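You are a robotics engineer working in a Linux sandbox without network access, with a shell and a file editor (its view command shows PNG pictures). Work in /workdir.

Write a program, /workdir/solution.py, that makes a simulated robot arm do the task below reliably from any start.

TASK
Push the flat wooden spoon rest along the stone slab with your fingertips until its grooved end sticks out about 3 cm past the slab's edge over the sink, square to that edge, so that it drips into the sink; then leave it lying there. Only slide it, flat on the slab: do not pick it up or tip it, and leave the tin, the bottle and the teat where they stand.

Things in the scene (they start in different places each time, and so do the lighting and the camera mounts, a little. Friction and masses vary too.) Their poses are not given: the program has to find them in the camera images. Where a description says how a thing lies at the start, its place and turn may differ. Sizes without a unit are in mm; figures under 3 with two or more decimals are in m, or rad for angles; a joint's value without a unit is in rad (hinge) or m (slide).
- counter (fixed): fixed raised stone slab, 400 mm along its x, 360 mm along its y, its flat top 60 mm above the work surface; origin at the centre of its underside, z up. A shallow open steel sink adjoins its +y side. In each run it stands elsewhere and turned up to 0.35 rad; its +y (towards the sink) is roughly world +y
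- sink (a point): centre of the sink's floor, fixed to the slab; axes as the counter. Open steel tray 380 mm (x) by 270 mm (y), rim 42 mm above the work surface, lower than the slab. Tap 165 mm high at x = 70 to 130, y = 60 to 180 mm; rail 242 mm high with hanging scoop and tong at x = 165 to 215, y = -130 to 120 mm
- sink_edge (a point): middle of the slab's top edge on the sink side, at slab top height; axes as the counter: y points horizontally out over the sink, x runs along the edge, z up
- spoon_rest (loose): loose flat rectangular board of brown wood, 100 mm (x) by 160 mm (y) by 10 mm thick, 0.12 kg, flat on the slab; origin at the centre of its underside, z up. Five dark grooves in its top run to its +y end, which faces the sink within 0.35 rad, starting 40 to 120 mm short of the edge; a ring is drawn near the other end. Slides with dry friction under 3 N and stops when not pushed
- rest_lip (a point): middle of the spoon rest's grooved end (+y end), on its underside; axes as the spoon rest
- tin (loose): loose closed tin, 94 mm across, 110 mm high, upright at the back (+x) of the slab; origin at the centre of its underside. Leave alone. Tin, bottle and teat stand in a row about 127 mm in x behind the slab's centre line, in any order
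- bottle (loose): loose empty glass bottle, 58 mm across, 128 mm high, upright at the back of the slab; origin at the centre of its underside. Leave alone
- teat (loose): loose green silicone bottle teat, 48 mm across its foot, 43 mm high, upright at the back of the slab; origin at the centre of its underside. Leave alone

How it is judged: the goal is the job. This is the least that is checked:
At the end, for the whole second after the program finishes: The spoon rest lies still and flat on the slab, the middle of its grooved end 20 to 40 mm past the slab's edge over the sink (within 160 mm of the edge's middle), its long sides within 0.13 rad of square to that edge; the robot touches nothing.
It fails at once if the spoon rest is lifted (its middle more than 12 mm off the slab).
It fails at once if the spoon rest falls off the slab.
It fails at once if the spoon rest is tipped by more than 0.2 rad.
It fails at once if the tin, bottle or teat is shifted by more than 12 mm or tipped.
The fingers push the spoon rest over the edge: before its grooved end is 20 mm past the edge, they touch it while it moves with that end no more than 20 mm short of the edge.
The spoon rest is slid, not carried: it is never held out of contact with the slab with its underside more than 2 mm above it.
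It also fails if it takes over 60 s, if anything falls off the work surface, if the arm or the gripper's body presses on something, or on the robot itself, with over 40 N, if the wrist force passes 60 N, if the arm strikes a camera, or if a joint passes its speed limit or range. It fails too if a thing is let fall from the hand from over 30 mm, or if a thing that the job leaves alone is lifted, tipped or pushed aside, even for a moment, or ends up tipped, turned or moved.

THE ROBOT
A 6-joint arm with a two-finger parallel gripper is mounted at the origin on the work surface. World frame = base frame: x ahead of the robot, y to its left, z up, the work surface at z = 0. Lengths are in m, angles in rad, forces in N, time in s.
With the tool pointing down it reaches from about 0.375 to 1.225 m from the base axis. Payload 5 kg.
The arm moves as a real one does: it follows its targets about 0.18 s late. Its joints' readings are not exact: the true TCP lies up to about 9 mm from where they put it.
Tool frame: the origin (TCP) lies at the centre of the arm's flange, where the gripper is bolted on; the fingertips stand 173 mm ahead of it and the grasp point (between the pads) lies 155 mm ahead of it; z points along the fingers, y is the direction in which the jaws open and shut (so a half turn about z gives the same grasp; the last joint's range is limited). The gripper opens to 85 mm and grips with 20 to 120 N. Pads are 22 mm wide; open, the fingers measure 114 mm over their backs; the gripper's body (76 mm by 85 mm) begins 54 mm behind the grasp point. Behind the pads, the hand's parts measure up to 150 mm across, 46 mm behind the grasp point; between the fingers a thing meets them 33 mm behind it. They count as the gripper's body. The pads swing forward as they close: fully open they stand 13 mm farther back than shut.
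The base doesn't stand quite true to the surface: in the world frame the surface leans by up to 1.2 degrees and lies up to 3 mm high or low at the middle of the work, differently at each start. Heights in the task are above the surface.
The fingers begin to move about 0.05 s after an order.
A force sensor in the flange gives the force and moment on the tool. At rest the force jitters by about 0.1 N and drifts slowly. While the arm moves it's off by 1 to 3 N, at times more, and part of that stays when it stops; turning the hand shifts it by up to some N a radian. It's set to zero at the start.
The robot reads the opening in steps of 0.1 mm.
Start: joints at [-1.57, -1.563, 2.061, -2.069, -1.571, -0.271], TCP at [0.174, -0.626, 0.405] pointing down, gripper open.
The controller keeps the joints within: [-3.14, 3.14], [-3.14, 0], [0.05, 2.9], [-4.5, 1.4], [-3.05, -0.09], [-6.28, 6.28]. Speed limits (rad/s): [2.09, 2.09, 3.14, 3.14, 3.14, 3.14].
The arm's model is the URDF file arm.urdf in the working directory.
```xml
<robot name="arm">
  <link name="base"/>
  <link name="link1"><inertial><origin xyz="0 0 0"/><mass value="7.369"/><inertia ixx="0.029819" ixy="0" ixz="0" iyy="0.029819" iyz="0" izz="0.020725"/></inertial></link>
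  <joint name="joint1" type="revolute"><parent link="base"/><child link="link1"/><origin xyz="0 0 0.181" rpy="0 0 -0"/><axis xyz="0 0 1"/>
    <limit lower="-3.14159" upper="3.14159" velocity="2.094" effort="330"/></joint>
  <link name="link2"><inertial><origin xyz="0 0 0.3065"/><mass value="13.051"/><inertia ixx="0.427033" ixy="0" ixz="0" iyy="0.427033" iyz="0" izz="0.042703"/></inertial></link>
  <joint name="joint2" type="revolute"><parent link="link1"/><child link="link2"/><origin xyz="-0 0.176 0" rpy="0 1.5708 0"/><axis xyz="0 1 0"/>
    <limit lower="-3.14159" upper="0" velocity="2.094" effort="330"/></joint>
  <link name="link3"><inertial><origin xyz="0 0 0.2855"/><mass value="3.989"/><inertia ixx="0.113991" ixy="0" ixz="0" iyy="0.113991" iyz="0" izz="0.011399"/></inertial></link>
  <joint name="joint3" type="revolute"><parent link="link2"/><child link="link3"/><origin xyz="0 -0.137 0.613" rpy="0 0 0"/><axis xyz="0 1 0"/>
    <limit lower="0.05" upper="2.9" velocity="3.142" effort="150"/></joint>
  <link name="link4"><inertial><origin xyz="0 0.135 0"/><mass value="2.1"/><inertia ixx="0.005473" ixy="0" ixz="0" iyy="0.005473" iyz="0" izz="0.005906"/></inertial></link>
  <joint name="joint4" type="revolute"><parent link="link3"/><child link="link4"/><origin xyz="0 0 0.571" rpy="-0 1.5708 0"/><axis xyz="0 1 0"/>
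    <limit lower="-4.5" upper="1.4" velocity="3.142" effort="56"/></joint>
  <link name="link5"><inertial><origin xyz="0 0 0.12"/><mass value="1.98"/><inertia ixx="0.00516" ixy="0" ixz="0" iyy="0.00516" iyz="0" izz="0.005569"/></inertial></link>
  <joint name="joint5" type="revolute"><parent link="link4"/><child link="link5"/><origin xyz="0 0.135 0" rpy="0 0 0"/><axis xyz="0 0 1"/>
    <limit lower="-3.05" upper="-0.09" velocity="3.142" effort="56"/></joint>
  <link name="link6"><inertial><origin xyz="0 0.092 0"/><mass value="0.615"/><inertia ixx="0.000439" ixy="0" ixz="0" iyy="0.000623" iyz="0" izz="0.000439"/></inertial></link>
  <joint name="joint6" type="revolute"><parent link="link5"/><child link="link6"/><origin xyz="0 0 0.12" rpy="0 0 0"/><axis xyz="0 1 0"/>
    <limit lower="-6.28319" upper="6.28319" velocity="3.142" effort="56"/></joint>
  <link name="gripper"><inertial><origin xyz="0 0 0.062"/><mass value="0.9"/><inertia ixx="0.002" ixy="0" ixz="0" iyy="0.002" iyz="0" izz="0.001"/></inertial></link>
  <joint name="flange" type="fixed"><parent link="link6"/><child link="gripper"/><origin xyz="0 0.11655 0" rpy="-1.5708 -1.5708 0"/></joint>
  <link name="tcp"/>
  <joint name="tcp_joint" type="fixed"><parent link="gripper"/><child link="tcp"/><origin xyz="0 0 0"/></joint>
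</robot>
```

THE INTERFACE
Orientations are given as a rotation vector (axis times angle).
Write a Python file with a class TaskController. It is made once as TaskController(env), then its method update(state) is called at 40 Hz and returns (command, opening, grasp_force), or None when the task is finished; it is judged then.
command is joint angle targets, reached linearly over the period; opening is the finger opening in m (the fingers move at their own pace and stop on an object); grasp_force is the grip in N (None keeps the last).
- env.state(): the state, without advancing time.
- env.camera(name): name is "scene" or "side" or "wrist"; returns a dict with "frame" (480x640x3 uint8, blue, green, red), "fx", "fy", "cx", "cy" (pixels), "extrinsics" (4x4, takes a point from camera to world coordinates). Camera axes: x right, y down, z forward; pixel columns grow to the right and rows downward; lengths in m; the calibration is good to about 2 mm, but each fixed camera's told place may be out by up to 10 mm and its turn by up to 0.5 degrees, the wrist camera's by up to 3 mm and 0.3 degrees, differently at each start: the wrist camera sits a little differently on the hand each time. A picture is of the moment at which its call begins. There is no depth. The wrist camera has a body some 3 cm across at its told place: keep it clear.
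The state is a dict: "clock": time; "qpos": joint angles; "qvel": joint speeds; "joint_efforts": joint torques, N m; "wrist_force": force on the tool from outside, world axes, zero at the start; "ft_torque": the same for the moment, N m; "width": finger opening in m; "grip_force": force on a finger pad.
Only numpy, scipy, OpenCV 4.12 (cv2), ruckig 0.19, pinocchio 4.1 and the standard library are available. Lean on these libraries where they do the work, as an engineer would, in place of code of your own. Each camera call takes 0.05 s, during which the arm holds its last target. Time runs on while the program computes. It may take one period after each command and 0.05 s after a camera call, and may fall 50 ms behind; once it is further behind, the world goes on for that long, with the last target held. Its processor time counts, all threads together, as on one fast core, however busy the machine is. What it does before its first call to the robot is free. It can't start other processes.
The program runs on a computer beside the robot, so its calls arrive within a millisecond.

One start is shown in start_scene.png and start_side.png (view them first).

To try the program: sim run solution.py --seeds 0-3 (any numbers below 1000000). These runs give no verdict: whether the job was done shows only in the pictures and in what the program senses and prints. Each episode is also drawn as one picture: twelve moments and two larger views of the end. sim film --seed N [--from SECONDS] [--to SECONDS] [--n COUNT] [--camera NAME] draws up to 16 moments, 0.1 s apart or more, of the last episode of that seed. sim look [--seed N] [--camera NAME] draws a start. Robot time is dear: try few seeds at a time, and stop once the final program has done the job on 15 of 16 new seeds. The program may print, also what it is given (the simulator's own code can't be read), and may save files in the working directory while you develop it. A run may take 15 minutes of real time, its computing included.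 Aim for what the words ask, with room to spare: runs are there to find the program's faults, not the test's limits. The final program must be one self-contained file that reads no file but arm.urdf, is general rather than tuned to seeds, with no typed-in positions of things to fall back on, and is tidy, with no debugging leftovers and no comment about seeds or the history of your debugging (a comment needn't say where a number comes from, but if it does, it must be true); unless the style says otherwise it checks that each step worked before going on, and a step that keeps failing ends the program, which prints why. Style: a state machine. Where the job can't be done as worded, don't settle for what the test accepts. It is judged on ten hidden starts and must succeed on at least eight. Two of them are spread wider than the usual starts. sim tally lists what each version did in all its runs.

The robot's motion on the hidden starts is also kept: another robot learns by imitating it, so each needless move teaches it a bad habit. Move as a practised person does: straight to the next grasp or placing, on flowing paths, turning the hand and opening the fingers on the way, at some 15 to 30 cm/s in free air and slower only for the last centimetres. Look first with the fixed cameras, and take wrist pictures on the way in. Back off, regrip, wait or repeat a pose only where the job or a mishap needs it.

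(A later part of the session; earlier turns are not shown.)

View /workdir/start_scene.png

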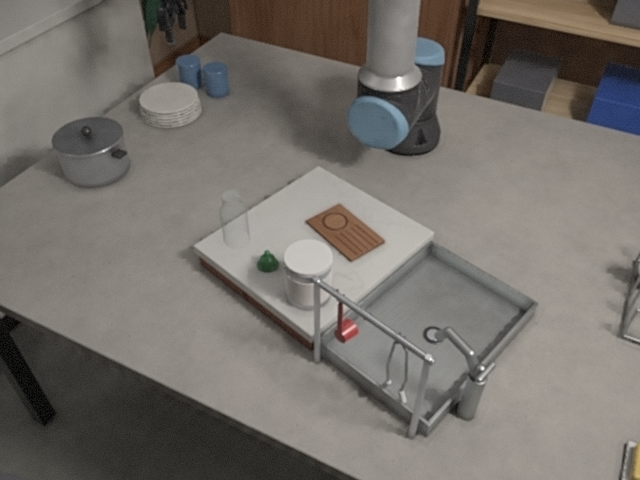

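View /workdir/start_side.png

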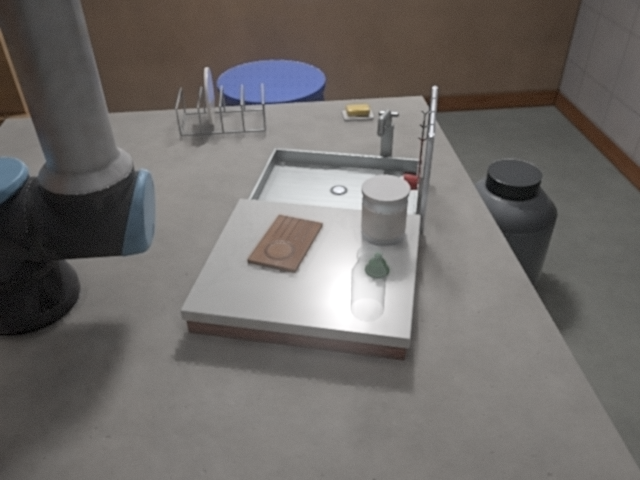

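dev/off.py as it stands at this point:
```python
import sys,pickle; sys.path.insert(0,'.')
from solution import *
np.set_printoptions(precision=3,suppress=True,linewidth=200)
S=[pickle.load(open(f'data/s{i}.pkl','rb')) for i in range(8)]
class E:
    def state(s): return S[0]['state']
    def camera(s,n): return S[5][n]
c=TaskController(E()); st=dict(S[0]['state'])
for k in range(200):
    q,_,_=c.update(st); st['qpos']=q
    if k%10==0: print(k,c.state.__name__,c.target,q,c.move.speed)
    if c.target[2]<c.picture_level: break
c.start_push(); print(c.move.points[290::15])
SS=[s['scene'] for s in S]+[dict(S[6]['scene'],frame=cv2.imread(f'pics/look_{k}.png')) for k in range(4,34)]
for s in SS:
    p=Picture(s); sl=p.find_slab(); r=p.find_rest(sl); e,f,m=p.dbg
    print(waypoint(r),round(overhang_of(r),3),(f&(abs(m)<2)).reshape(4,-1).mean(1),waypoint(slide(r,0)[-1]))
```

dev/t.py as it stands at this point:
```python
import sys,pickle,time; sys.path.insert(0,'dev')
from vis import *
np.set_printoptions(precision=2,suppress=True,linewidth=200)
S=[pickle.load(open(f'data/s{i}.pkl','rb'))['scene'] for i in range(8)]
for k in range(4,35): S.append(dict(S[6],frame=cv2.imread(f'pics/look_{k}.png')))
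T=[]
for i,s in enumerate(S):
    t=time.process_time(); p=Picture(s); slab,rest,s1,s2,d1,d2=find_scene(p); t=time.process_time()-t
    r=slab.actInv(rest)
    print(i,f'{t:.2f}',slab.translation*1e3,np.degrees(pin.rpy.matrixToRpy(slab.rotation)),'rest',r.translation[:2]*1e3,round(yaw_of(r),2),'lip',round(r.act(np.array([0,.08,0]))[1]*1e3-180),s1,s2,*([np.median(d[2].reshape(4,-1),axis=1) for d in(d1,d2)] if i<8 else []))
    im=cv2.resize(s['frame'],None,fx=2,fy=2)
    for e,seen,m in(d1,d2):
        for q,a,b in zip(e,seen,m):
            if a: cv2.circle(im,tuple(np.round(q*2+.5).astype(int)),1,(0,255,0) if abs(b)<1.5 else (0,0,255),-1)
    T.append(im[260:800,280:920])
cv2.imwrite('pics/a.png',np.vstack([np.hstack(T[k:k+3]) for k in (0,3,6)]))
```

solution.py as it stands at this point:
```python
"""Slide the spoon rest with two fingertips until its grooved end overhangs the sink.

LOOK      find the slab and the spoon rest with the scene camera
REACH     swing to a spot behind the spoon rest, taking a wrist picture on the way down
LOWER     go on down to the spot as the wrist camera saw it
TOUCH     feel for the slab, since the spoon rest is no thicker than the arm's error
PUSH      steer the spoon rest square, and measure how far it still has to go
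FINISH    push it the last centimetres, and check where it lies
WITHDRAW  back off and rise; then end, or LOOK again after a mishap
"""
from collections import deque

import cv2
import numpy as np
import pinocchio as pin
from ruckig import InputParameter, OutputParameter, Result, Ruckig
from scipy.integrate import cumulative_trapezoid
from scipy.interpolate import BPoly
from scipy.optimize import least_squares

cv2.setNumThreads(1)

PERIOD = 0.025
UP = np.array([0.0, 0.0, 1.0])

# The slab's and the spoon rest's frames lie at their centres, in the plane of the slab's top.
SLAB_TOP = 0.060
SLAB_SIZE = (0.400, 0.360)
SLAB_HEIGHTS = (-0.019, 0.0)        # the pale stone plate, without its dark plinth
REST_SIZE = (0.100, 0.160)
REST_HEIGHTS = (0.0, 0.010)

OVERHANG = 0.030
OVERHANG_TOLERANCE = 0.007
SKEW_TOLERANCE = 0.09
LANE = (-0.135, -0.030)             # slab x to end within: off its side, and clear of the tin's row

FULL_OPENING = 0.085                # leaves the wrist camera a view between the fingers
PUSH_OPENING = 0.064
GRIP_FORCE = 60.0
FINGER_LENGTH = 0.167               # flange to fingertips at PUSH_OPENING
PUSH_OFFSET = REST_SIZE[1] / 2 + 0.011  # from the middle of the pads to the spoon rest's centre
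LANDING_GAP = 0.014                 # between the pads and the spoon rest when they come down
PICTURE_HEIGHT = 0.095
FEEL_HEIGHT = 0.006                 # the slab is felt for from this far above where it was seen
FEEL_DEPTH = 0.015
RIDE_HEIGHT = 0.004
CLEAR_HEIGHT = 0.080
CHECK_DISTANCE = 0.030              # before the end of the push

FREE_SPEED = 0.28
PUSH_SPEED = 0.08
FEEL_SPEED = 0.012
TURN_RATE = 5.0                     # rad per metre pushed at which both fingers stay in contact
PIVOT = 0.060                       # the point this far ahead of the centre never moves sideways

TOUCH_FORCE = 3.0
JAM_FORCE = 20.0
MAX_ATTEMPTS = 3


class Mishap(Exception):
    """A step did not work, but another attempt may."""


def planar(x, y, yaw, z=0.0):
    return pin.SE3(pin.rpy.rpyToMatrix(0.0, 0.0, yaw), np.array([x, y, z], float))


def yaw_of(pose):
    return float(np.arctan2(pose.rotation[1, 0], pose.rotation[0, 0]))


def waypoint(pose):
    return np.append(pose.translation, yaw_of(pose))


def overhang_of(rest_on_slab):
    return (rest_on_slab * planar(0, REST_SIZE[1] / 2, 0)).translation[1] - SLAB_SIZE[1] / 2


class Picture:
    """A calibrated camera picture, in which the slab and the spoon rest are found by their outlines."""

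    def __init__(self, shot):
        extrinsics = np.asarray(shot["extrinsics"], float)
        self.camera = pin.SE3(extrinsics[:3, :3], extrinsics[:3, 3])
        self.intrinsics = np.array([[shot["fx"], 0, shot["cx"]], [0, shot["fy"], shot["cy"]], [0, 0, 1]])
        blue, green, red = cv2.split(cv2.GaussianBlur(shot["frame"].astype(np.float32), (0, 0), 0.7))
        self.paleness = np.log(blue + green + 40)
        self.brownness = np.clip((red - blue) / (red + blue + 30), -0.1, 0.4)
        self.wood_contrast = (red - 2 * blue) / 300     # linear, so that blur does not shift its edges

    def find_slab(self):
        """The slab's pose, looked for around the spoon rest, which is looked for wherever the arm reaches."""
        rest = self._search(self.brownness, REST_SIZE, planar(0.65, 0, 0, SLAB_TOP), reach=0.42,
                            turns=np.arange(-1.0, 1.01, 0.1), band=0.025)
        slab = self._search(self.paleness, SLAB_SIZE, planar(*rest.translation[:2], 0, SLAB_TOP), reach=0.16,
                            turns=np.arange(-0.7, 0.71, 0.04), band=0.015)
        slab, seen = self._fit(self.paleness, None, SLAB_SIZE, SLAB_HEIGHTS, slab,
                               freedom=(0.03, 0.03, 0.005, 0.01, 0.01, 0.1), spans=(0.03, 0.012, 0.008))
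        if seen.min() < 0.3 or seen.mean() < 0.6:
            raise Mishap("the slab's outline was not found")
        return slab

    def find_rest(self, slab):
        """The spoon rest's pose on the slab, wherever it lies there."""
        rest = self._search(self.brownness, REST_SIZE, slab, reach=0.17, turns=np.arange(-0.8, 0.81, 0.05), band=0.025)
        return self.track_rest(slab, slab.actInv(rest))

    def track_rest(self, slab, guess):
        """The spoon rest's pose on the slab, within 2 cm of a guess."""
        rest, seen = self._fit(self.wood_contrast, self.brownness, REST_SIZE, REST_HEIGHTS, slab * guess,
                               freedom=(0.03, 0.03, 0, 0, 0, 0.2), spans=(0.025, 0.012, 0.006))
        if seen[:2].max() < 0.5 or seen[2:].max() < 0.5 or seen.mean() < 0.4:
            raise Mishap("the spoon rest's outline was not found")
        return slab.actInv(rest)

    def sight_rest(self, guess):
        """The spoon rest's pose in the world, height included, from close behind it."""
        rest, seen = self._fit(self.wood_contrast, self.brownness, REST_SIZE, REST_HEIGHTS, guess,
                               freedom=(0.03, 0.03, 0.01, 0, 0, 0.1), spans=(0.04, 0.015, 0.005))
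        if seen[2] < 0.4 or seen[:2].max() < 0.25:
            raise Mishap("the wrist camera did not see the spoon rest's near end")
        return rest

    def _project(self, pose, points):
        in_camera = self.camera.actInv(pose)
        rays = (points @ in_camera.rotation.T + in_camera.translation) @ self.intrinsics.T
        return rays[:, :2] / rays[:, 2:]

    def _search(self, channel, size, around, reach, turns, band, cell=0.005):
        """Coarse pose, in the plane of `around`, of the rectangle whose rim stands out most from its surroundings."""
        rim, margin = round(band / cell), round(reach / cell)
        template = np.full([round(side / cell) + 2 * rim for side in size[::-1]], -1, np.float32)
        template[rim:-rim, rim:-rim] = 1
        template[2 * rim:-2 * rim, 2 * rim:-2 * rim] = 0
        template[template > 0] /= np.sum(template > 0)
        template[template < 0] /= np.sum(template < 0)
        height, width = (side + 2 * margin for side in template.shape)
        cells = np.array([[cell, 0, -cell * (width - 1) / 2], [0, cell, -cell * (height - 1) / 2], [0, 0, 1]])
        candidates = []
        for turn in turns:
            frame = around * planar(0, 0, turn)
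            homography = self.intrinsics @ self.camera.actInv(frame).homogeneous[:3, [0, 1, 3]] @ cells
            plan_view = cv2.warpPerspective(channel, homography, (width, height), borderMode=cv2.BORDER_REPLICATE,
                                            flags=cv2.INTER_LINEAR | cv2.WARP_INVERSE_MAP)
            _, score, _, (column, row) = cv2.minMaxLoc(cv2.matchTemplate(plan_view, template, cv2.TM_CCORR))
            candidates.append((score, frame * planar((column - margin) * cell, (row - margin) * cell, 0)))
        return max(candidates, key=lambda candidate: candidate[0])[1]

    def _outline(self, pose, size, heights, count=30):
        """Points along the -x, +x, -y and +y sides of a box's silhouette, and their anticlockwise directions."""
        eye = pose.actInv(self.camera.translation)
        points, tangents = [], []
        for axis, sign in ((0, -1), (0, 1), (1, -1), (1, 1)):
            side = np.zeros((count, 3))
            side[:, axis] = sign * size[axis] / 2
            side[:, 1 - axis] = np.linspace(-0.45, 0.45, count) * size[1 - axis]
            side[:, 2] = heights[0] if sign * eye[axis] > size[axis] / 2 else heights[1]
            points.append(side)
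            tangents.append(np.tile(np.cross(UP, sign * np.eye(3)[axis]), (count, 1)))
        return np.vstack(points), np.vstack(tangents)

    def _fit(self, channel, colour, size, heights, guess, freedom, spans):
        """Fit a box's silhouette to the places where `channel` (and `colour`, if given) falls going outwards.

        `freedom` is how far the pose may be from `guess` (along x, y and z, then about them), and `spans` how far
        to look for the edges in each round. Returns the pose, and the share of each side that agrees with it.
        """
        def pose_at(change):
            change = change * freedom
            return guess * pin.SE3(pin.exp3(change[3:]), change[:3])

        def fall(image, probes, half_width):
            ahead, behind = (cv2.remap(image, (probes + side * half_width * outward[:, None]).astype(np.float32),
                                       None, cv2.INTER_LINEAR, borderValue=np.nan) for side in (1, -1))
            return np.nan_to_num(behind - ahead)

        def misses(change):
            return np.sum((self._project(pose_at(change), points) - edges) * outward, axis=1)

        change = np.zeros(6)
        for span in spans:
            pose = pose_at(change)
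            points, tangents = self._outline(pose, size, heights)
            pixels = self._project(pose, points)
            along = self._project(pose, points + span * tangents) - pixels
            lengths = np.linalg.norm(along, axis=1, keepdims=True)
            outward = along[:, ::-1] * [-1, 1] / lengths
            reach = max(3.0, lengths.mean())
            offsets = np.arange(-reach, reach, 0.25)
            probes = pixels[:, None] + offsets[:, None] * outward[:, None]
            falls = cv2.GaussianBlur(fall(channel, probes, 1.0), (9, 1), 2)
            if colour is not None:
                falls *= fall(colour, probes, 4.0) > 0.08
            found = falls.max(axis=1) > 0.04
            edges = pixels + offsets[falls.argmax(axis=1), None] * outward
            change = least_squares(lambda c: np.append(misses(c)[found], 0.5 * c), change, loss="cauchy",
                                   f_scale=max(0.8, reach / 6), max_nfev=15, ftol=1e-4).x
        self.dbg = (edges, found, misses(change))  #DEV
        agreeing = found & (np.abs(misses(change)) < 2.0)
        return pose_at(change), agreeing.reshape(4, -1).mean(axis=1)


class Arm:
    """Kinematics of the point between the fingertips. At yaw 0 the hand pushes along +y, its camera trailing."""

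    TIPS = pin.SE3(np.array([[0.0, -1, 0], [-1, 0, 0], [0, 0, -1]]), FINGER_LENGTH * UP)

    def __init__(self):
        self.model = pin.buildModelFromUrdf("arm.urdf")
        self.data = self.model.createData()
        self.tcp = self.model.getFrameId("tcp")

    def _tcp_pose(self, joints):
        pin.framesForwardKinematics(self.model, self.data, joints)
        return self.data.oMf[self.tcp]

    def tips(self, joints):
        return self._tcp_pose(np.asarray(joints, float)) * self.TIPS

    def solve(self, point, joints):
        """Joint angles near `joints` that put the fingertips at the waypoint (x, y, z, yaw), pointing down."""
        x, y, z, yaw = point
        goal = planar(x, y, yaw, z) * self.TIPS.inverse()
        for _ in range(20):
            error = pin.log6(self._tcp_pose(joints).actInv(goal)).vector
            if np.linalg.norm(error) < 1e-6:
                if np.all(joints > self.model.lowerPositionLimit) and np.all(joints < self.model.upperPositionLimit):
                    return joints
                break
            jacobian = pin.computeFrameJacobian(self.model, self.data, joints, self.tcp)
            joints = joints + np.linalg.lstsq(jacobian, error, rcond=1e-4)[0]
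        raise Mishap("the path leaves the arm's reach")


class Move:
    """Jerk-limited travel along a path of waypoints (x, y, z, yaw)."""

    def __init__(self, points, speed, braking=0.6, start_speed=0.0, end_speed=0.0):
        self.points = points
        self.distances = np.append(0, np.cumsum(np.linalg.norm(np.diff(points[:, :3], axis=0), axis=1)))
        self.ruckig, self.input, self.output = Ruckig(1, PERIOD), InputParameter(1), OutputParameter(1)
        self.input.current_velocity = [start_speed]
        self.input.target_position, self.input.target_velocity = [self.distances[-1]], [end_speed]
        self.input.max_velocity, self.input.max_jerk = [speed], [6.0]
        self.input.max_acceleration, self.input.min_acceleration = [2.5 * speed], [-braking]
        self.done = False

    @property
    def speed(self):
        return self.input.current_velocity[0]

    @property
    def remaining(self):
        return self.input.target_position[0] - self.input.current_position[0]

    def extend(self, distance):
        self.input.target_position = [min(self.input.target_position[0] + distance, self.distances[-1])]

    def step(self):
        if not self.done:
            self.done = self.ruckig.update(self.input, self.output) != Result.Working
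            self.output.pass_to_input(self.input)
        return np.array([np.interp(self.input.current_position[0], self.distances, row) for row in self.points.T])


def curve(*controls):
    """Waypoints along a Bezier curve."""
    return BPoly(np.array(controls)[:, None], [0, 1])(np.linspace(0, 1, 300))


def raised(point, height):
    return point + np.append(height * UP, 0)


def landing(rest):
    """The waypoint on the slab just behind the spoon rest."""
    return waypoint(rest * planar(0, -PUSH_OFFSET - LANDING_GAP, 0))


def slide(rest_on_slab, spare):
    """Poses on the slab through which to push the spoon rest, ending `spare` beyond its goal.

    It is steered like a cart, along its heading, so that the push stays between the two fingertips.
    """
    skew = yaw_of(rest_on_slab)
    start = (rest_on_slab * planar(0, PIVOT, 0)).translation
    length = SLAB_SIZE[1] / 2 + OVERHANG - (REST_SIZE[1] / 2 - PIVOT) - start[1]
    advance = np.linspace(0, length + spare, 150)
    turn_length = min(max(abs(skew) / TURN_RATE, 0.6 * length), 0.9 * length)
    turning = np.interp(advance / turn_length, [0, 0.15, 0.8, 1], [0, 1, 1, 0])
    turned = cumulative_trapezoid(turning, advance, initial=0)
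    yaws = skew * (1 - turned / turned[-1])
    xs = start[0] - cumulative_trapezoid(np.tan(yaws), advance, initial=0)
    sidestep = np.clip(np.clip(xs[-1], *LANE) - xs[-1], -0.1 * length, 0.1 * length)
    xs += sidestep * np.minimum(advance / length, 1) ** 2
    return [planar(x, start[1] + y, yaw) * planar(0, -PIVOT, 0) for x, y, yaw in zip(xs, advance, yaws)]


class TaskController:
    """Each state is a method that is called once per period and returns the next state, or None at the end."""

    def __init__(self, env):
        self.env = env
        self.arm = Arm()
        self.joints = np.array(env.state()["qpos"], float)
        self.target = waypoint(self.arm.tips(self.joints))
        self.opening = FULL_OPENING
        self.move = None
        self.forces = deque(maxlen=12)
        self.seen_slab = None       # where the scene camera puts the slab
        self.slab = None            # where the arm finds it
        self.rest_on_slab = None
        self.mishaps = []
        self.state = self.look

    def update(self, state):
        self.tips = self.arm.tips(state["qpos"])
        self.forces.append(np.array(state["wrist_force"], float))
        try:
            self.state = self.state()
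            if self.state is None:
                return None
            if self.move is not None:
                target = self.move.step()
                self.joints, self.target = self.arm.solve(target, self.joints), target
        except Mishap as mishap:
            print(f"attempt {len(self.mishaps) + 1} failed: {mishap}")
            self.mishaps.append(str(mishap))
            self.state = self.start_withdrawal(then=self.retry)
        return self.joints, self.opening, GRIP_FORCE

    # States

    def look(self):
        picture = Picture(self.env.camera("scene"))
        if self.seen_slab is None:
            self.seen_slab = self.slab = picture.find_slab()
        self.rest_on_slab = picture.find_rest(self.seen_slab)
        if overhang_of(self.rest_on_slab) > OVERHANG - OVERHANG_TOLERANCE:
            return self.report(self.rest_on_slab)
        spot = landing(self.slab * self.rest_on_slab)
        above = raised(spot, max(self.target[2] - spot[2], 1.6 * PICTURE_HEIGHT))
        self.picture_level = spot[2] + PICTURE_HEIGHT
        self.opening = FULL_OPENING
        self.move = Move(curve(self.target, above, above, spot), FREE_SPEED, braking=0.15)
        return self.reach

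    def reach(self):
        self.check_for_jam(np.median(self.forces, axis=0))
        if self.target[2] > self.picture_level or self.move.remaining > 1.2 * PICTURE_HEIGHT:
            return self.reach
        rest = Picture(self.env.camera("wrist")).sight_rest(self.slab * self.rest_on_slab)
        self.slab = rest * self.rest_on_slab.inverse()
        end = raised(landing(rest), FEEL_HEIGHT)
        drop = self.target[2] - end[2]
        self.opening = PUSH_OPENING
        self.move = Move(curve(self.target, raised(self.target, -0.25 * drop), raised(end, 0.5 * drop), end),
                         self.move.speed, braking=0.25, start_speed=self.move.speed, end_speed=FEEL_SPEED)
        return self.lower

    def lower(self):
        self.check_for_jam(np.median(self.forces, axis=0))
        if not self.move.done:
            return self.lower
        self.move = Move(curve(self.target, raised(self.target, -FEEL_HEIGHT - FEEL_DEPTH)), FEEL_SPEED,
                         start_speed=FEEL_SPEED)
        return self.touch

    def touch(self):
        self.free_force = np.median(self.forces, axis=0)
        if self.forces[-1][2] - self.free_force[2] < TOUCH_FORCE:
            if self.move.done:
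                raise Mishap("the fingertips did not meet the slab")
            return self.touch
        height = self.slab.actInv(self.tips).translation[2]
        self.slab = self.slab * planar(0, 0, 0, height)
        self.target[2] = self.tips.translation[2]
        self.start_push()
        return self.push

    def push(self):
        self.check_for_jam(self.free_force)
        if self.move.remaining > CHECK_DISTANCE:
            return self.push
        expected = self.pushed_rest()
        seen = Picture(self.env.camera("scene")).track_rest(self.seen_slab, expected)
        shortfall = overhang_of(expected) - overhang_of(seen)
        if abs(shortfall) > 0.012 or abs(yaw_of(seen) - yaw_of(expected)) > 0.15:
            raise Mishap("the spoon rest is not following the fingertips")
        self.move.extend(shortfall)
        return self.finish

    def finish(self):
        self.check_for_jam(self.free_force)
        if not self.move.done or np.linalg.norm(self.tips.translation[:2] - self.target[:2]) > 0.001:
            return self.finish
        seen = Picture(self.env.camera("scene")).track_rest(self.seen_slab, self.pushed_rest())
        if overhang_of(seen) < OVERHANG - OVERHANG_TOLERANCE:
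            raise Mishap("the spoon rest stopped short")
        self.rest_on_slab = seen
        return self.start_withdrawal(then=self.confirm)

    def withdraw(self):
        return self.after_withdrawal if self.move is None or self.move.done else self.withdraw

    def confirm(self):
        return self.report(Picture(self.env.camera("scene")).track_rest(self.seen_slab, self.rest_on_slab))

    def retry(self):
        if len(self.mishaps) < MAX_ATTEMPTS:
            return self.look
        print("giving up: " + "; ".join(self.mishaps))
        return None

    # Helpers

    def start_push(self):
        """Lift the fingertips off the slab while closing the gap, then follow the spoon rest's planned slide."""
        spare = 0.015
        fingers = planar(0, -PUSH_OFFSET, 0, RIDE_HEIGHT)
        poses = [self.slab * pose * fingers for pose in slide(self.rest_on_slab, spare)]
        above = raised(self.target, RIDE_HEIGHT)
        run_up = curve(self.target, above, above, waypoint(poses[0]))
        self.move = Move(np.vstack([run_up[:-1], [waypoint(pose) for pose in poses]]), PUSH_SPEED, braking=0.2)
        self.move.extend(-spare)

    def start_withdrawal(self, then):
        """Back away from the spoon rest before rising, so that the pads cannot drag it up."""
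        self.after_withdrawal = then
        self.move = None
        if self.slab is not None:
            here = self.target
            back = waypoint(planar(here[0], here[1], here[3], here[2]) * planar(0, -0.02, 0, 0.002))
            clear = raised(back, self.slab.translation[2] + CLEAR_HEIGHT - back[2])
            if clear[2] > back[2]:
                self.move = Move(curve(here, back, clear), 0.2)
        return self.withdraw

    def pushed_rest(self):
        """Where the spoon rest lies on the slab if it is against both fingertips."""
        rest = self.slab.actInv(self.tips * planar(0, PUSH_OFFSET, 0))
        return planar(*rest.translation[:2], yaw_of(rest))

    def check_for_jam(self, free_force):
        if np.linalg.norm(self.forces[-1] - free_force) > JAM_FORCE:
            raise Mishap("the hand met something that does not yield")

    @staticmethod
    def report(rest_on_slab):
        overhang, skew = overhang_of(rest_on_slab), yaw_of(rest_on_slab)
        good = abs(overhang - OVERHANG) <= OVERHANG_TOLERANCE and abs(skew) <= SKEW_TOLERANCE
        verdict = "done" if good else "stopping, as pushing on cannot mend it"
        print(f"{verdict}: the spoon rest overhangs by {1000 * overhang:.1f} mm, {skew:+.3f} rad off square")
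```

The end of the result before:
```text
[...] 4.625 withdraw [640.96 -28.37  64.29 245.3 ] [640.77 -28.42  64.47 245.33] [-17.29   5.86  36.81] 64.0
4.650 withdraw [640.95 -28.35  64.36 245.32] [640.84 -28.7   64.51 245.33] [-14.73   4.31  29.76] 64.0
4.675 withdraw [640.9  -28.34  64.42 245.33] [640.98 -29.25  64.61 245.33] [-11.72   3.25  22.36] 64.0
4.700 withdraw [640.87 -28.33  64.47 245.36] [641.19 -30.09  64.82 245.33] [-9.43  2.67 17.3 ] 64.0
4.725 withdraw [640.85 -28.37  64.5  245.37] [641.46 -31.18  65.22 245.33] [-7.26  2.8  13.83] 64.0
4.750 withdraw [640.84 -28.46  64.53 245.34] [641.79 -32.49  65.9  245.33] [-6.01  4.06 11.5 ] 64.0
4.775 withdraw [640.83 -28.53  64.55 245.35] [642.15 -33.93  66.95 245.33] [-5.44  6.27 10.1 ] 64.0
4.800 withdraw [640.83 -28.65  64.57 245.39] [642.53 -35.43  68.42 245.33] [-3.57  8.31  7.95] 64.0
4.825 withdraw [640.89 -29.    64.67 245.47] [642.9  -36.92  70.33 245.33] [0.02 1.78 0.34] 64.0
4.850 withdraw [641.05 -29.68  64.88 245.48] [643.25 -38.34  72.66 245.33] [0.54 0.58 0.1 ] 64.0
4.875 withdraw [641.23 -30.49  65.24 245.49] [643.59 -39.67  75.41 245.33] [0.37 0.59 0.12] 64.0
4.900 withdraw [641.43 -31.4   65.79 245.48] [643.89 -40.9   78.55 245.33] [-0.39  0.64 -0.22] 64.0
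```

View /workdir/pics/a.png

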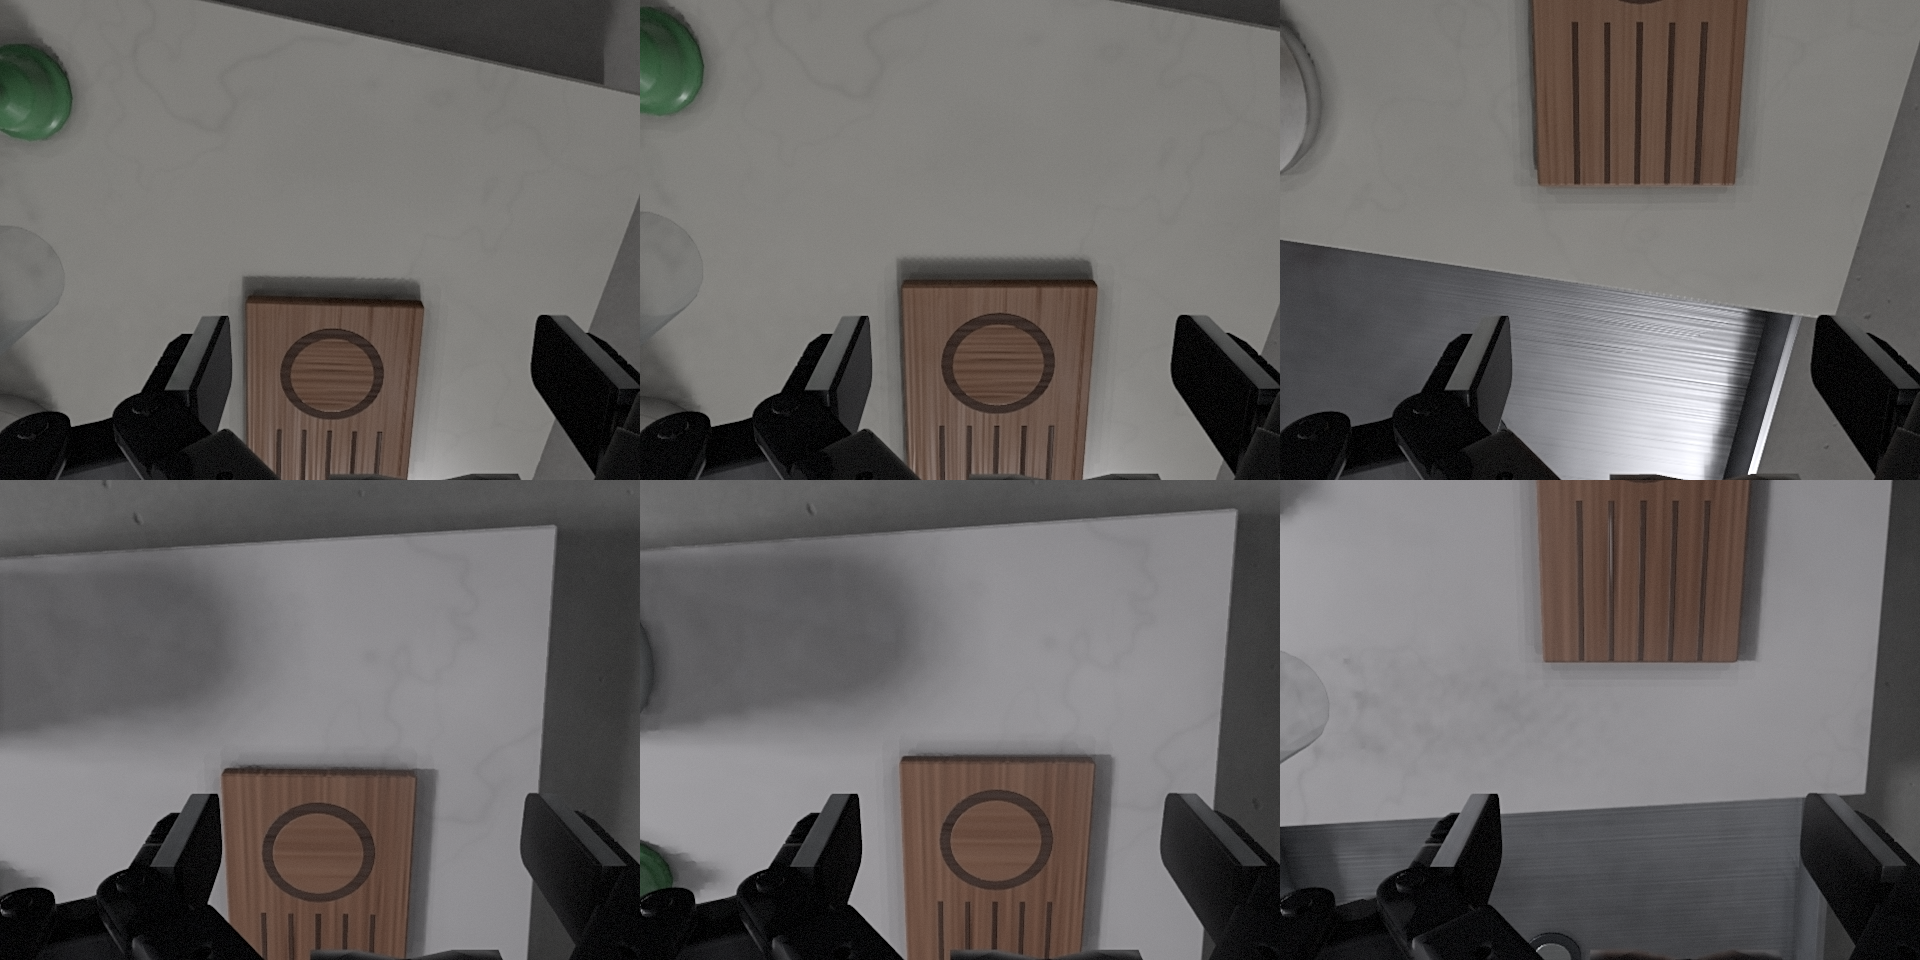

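```bash
cd /workdir; cat > dev/off.py <<'E'
import sys,pickle; sys.path.insert(0,'.')
from solution import *
np.set_printoptions(precision=2,suppress=True,linewidth=200)
S=[pickle.load(open(f'data/s{i}.pkl','rb')) for i in range(8)]
T=[]
for i,s in enumerate([s['scene'] for s in S]+[pickle.load(open('data/run_83e017.pkl','rb'))['shots'][0][1]]):
    p=Picture(s); sl=p.find_slab(); e,f,m=p.dbg; r=p.find_rest(sl)
    print(i,sl.translation*1e3,np.degrees(pin.rpy.matrixToRpy(sl.rotation)),(f&(abs(m)<2)).reshape(4,-1).mean(1),np.median(abs(m).reshape(4,-1),1),overhang_of(r)*1e3)
    im=cv2.resize(s['frame'],None,fx=3,fy=3,interpolation=cv2.INTER_CUBIC)
    for q,a,b in zip(e,f,m):
        if a: cv2.circle(im,tuple(np.round(q*3+1).astype(int)),1,(0,255,0) if abs(b)<1 else (0,0,255),-1)
    T.append(im[450:1100,520:1400])
cv2.imwrite('pics/a.png',np.vstack([np.hstack([T[0],T[2]]),np.hstack([T[4],T[3]])]))
E
python3 dev/off.py
```

View /workdir/pics/a.png

```text
0 [501.84   4.52  85.11] [ -0.12  -0.12 -19.06] [1.   1.   1.   0.87] [0.14 0.09 0.14 0.29] -68.41979500755733
1 [694.15  89.53  52.1 ] [ 0.46  1.27 18.05] [1.   1.   0.63 1.  ] [0.11 0.13 0.12 0.1 ] -86.88129599017645
2 [556.51  -3.25  52.75] [  1.75   0.44 -16.72] [1.   1.   1.   0.87] [0.12 0.13 0.16 0.12] -72.74133990570506
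3 [515.4   26.34  54.21] [ 0.49 -0.75  3.15] [1.  1.  0.6 0.8] [0.07 0.08 0.33 0.18] -89.14102642471362
4 [579.51 -34.18  60.19] [ -1.07   0.06 -16.11] [1.   0.77 1.   0.9 ] [0.07 0.22 0.22 0.19] -91.11276540533586
5 [528.93  99.    65.01] [ 1.15  0.79 -8.64] [1.   1.   0.67 0.87] [0.06 0.04 0.06 0.18] -91.20840746531164
6 [586.34   6.93  61.87] [ 0.68  1.34 -5.09] [1.   1.   1.   0.87] [0.02 0.19 0.08 0.19] -74.02579851141228
7 [503.19  -0.29  63.16] [  1.33   0.41 -11.49] [1.   1.   0.67 0.87] [0.12 0.1  0.15 0.13] -64.92761993325826
8 [501.84   4.52  85.11] [ -0.12  -0.12 -19.06] [1.   1.   1.   0.87] [0.14 0.09 0.14 0.29] -68.41979500755733
```

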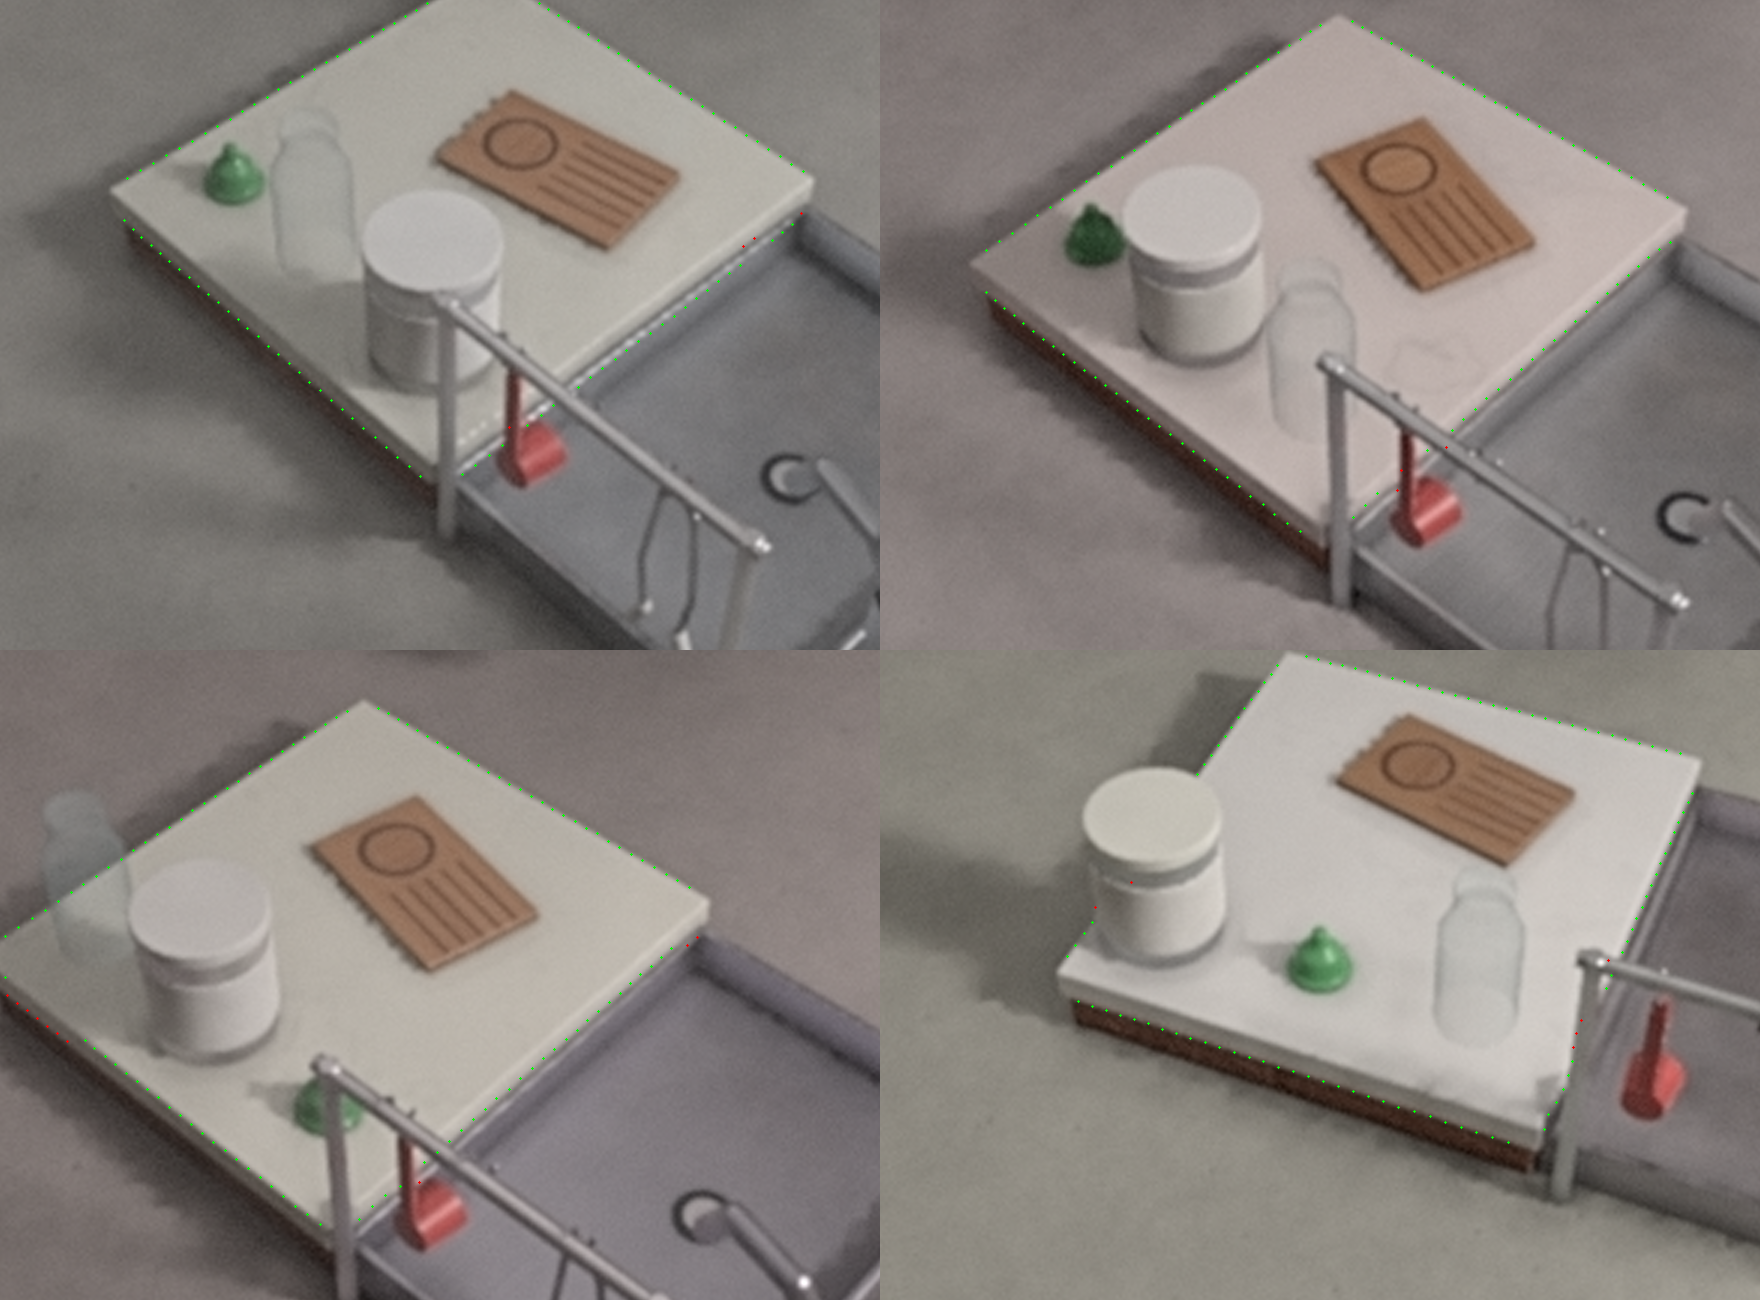

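```bash
cd /workdir; python3 - <<'E'
s=open('solution.py').read()
a=s.index("        def fall(image"); b=s.index("        def misses")
s=s[:a]+'''        def profiles(image, shift):
            places = pixels[:, None] + (offsets + shift)[:, None] * outward[:, None]
            return cv2.remap(image, places.astype(np.float32), None, cv2.INTER_LINEAR, borderMode=cv2.BORDER_REPLICATE)

'''+s[b:]
a=s.index("            probes = pixels"); b=s.index("            found =")
s=s[:a]+'''            # Only a fall to a new low counts, so that a highlight beyond the edge makes no second edge.
            lowest = np.minimum.accumulate(profiles(channel, -1), axis=1)
            falls = cv2.GaussianBlur(lowest - np.minimum(lowest, profiles(channel, 1)), (9, 1), 2)
            if colour is not None:
                falls *= profiles(colour, -4) - profiles(colour, 4) > 0.08
'''+s[b:]
open('solution.py','w').write(s)
E
cat > dev/prof.py <<'E'
import sys,pickle,glob; sys.path.insert(0,'.')
from solution import *
np.set_printoptions(precision=2,suppress=True,linewidth=200)
S=[pickle.load(open(f'data/s{i}.pkl','rb')) for i in range(8)]
SS=[s['scene'] for s in S]+[dict(S[6]['scene'],frame=cv2.imread(f'pics/look_{k}.png')) for k in range(4,34)]
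T=[]
for i,s in enumerate(SS):
    p=Picture(s); sl=p.find_slab(); e,f,m=p.dbg; r=p.find_rest(sl)
    print(i,sl.translation*1e3,np.degrees(pin.rpy.matrixToRpy(sl.rotation)),(f&(abs(m)<2)).reshape(4,-1).mean(1),np.median(abs(m).reshape(4,-1),1),round(overhang_of(r)*1e3,1))
    X,Y=np.meshgrid(np.linspace(-.23,.05,280),np.linspace(.225,.155,175))
    px=p._project(sl,np.stack([X.ravel(),Y.ravel(),0*X.ravel()],1)).reshape(*X.shape,2).astype('f4')
    im=cv2.remap(s['frame'],px,None,cv2.INTER_CUBIC)
    im[112,:20]=im[112,-40:]=(0,0,255); cv2.putText(im,str(i),(100,170),0,.7,(0,0,255),2)
    T.append(im)
T+= [T[0]*0]*(42-len(T))
cv2.imwrite('pics/a.png',np.vstack([np.hstack(T[k:k+6]) for k in range(0,42,6)]))
E
python3 dev/prof.py
```

View /workdir/pics/a.png

```text
0 [486.79  -9.18  70.37] [  1.28   1.18 -20.04] [1.   0.97 1.   0.8 ] [0.05 0.1  0.02 0.04] -59.1
1 [694.41  89.57  52.43] [ 0.49  1.24 18.03] [1.   1.   0.63 1.  ] [0.11 0.12 0.14 0.12] -86.9
2 [556.5   -3.25  52.7 ] [  1.75   0.44 -16.71] [1.   1.   1.   0.87] [0.1  0.14 0.13 0.17] -72.8
3 [515.57  26.37  54.44] [ 0.51 -0.76  3.14] [1.   1.   0.57 0.73] [0.06 0.07 0.24 0.21] -89.1
4 [579.51 -34.16  60.23] [ -1.05   0.06 -16.12] [1.   0.77 1.   0.9 ] [0.07 0.23 0.2  0.21] -91.1
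5 [528.97  98.97  65.03] [ 1.12  0.79 -8.61] [1.   1.   0.67 0.87] [0.09 0.03 0.07 0.15] -91.2
6 [586.58   7.06  62.2 ] [ 0.75  1.31 -5.13] [1.   1.   1.   0.83] [0.03 0.05 0.07 0.17] -74.0
7 [503.25  -0.41  63.18] [  1.37   0.41 -11.52] [1.   1.   0.67 0.83] [0.11 0.03 0.1  0.14] -64.8
8 [517.56 -41.57  68.4 ] [ -0.87   0.06 -14.7 ] [1.   1.   0.67 0.8 ] [0.05 0.02 0.27 0.21] -105.8
9 [533.5   -6.14  60.06] [  0.89   0.67 -20.53] [1.   1.   1.   0.87] [0.12 0.09 0.04 0.07] -59.8
10 [497.27 129.29  46.54] [  0.46   0.24 -15.77] [1.   1.   0.67 0.9 ] [0.12 0.1  0.16 0.16] -99.3
11 [509.36 -47.54  40.59] [ 2.1   0.37 -8.82] [1.  1.  1.  0.8] [0.01 0.01 0.01 0.21] -61.2
12 [565.     3.86  70.2 ] [-0.06  0.52 13.39] [1.   1.   0.63 1.  ] [0.1  0.12 0.17 0.14] -82.2
13 [565.28  43.25  76.52] [  0.06   0.35 -18.81] [1.   1.   0.7  0.87] [0.04 0.04 0.21 0.13] -101.3
14 [ 556.4  -106.63   56.02] [ 2.18  0.69 -5.91] [1.   1.   0.7  0.87] [0.03 0.02 0.05 0.21] -110.5
15 [ 540.79 -113.12   59.16] [ 1.21  0.94 -4.46] [1.   1.   1.   0.77] [0.24 0.26 0.05 0.16] -88.4
16 [553.59  29.12  64.56] [  1.7    0.2  -17.45] [1.   1.   0.7  0.83] [0.11 0.13 0.12 0.13] -79.3
17 [499.98 114.83  53.62] [  1.41  -0.37 -17.87] [1.   1.   1.   0.83] [0.1  0.13 0.13 0.13] -69.7
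18 [552.23 -82.1   61.91] [1.23 1.78 1.61] [1.   1.   1.   0.87] [0.11 0.19 0.03 0.03] -111.7
19 [515.47  45.1   73.7 ] [  0.85   2.36 -14.96] [1.   1.   1.   0.77] [0.12 0.13 0.11 0.17] -58.1
20 [563.17 -11.16  35.74] [1.58 0.38 4.43] [1.   1.   1.   0.77] [0.14 0.09 0.14 0.18] -58.4
21 [538.71 -68.79  42.37] [  1.38  -0.8  -18.05] [1.   0.97 1.   0.77] [0.24 0.19 0.01 0.12] -62.5
22 [ 541.2  -129.18   70.79] [ 0.35 -0.26 -1.51] [1.   1.   1.   0.73] [0.01 0.03 0.04 0.16] -80.8
23 [572.07 -81.42  45.69] [ 0.74 -0.33 -8.05] [1.  1.  0.7 0.8] [0.08 0.07 0.1  0.1 ] -100.4
24 [635.45 -96.83  55.61] [1.7  0.3  8.41] [1.  1.  1.  0.9] [0.11 0.05 0.03 0.09] -81.8
25 [555.32  26.37  36.84] [ 1.4  -0.36 -9.07] [1.   1.   1.   0.87] [0.09 0.15 0.1  0.04] -67.2
26 [630.55 -80.64  46.26] [  1.17  -0.35 -18.74] [1.   0.93 1.   0.93] [0.07 0.13 0.06 0.13] -94.1
27 [582.29  26.17  39.34] [  1.46  -0.31 -10.7 ] [1.   1.   0.67 0.87] [0.09 0.13 0.21 0.11] -108.6
28 [703.11 -44.3   61.59] [0.61 0.01 3.36] [1.   1.   1.   0.93] [0.08 0.12 0.11 0.12] -64.1
29 [527.55 -38.47  60.41] [2.02 0.95 0.13] [1.   1.   0.63 0.87] [0.08 0.03 0.2  0.15] -109.7
30 [533.08  64.99  63.35] [ 2.03  1.41 -6.51] [1.   1.   0.63 0.83] [0.04 0.13 0.15 0.14] -56.9
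31 [500.8  100.65  37.87] [  1.05  -1.03 -10.37] [1.   1.   0.67 0.87] [0.09 0.05 0.5  0.17] -89.9
32 [558.65 -28.44  62.58] [ 0.01 -0.29  5.44] [1.   1.   0.63 0.83] [0.06 0.06 0.46 0.18] -71.1
33 [686.27  78.28  62.92] [ 0.98 -0.05 18.18] [1. 1. 1. 1.] [0.02 0.03 0.01 0.01] -115.6
34 [580.65 -27.35  50.08] [ 1.94 -0.47 -3.99] [1.   1.   1.   0.83] [0.09 0.13 0.03 0.02] -84.8
35 [ 559.35 -123.4    38.79] [ 1.22 -0.32  8.02] [1.   1.   1.   0.87] [0.04 0.05 0.02 0.25] -88.6
36 [514.92 -24.27  74.  ] [1.5  0.45 5.66] [1.   1.   0.57 0.83] [0.01 0.03 0.25 0.22] -108.3
37 [ 581.13 -112.88   33.36] [ 0.64 -0.84 -5.42] [1.   1.   0.7  0.83] [0.06 0.02 0.21 0.22] -66.9
```

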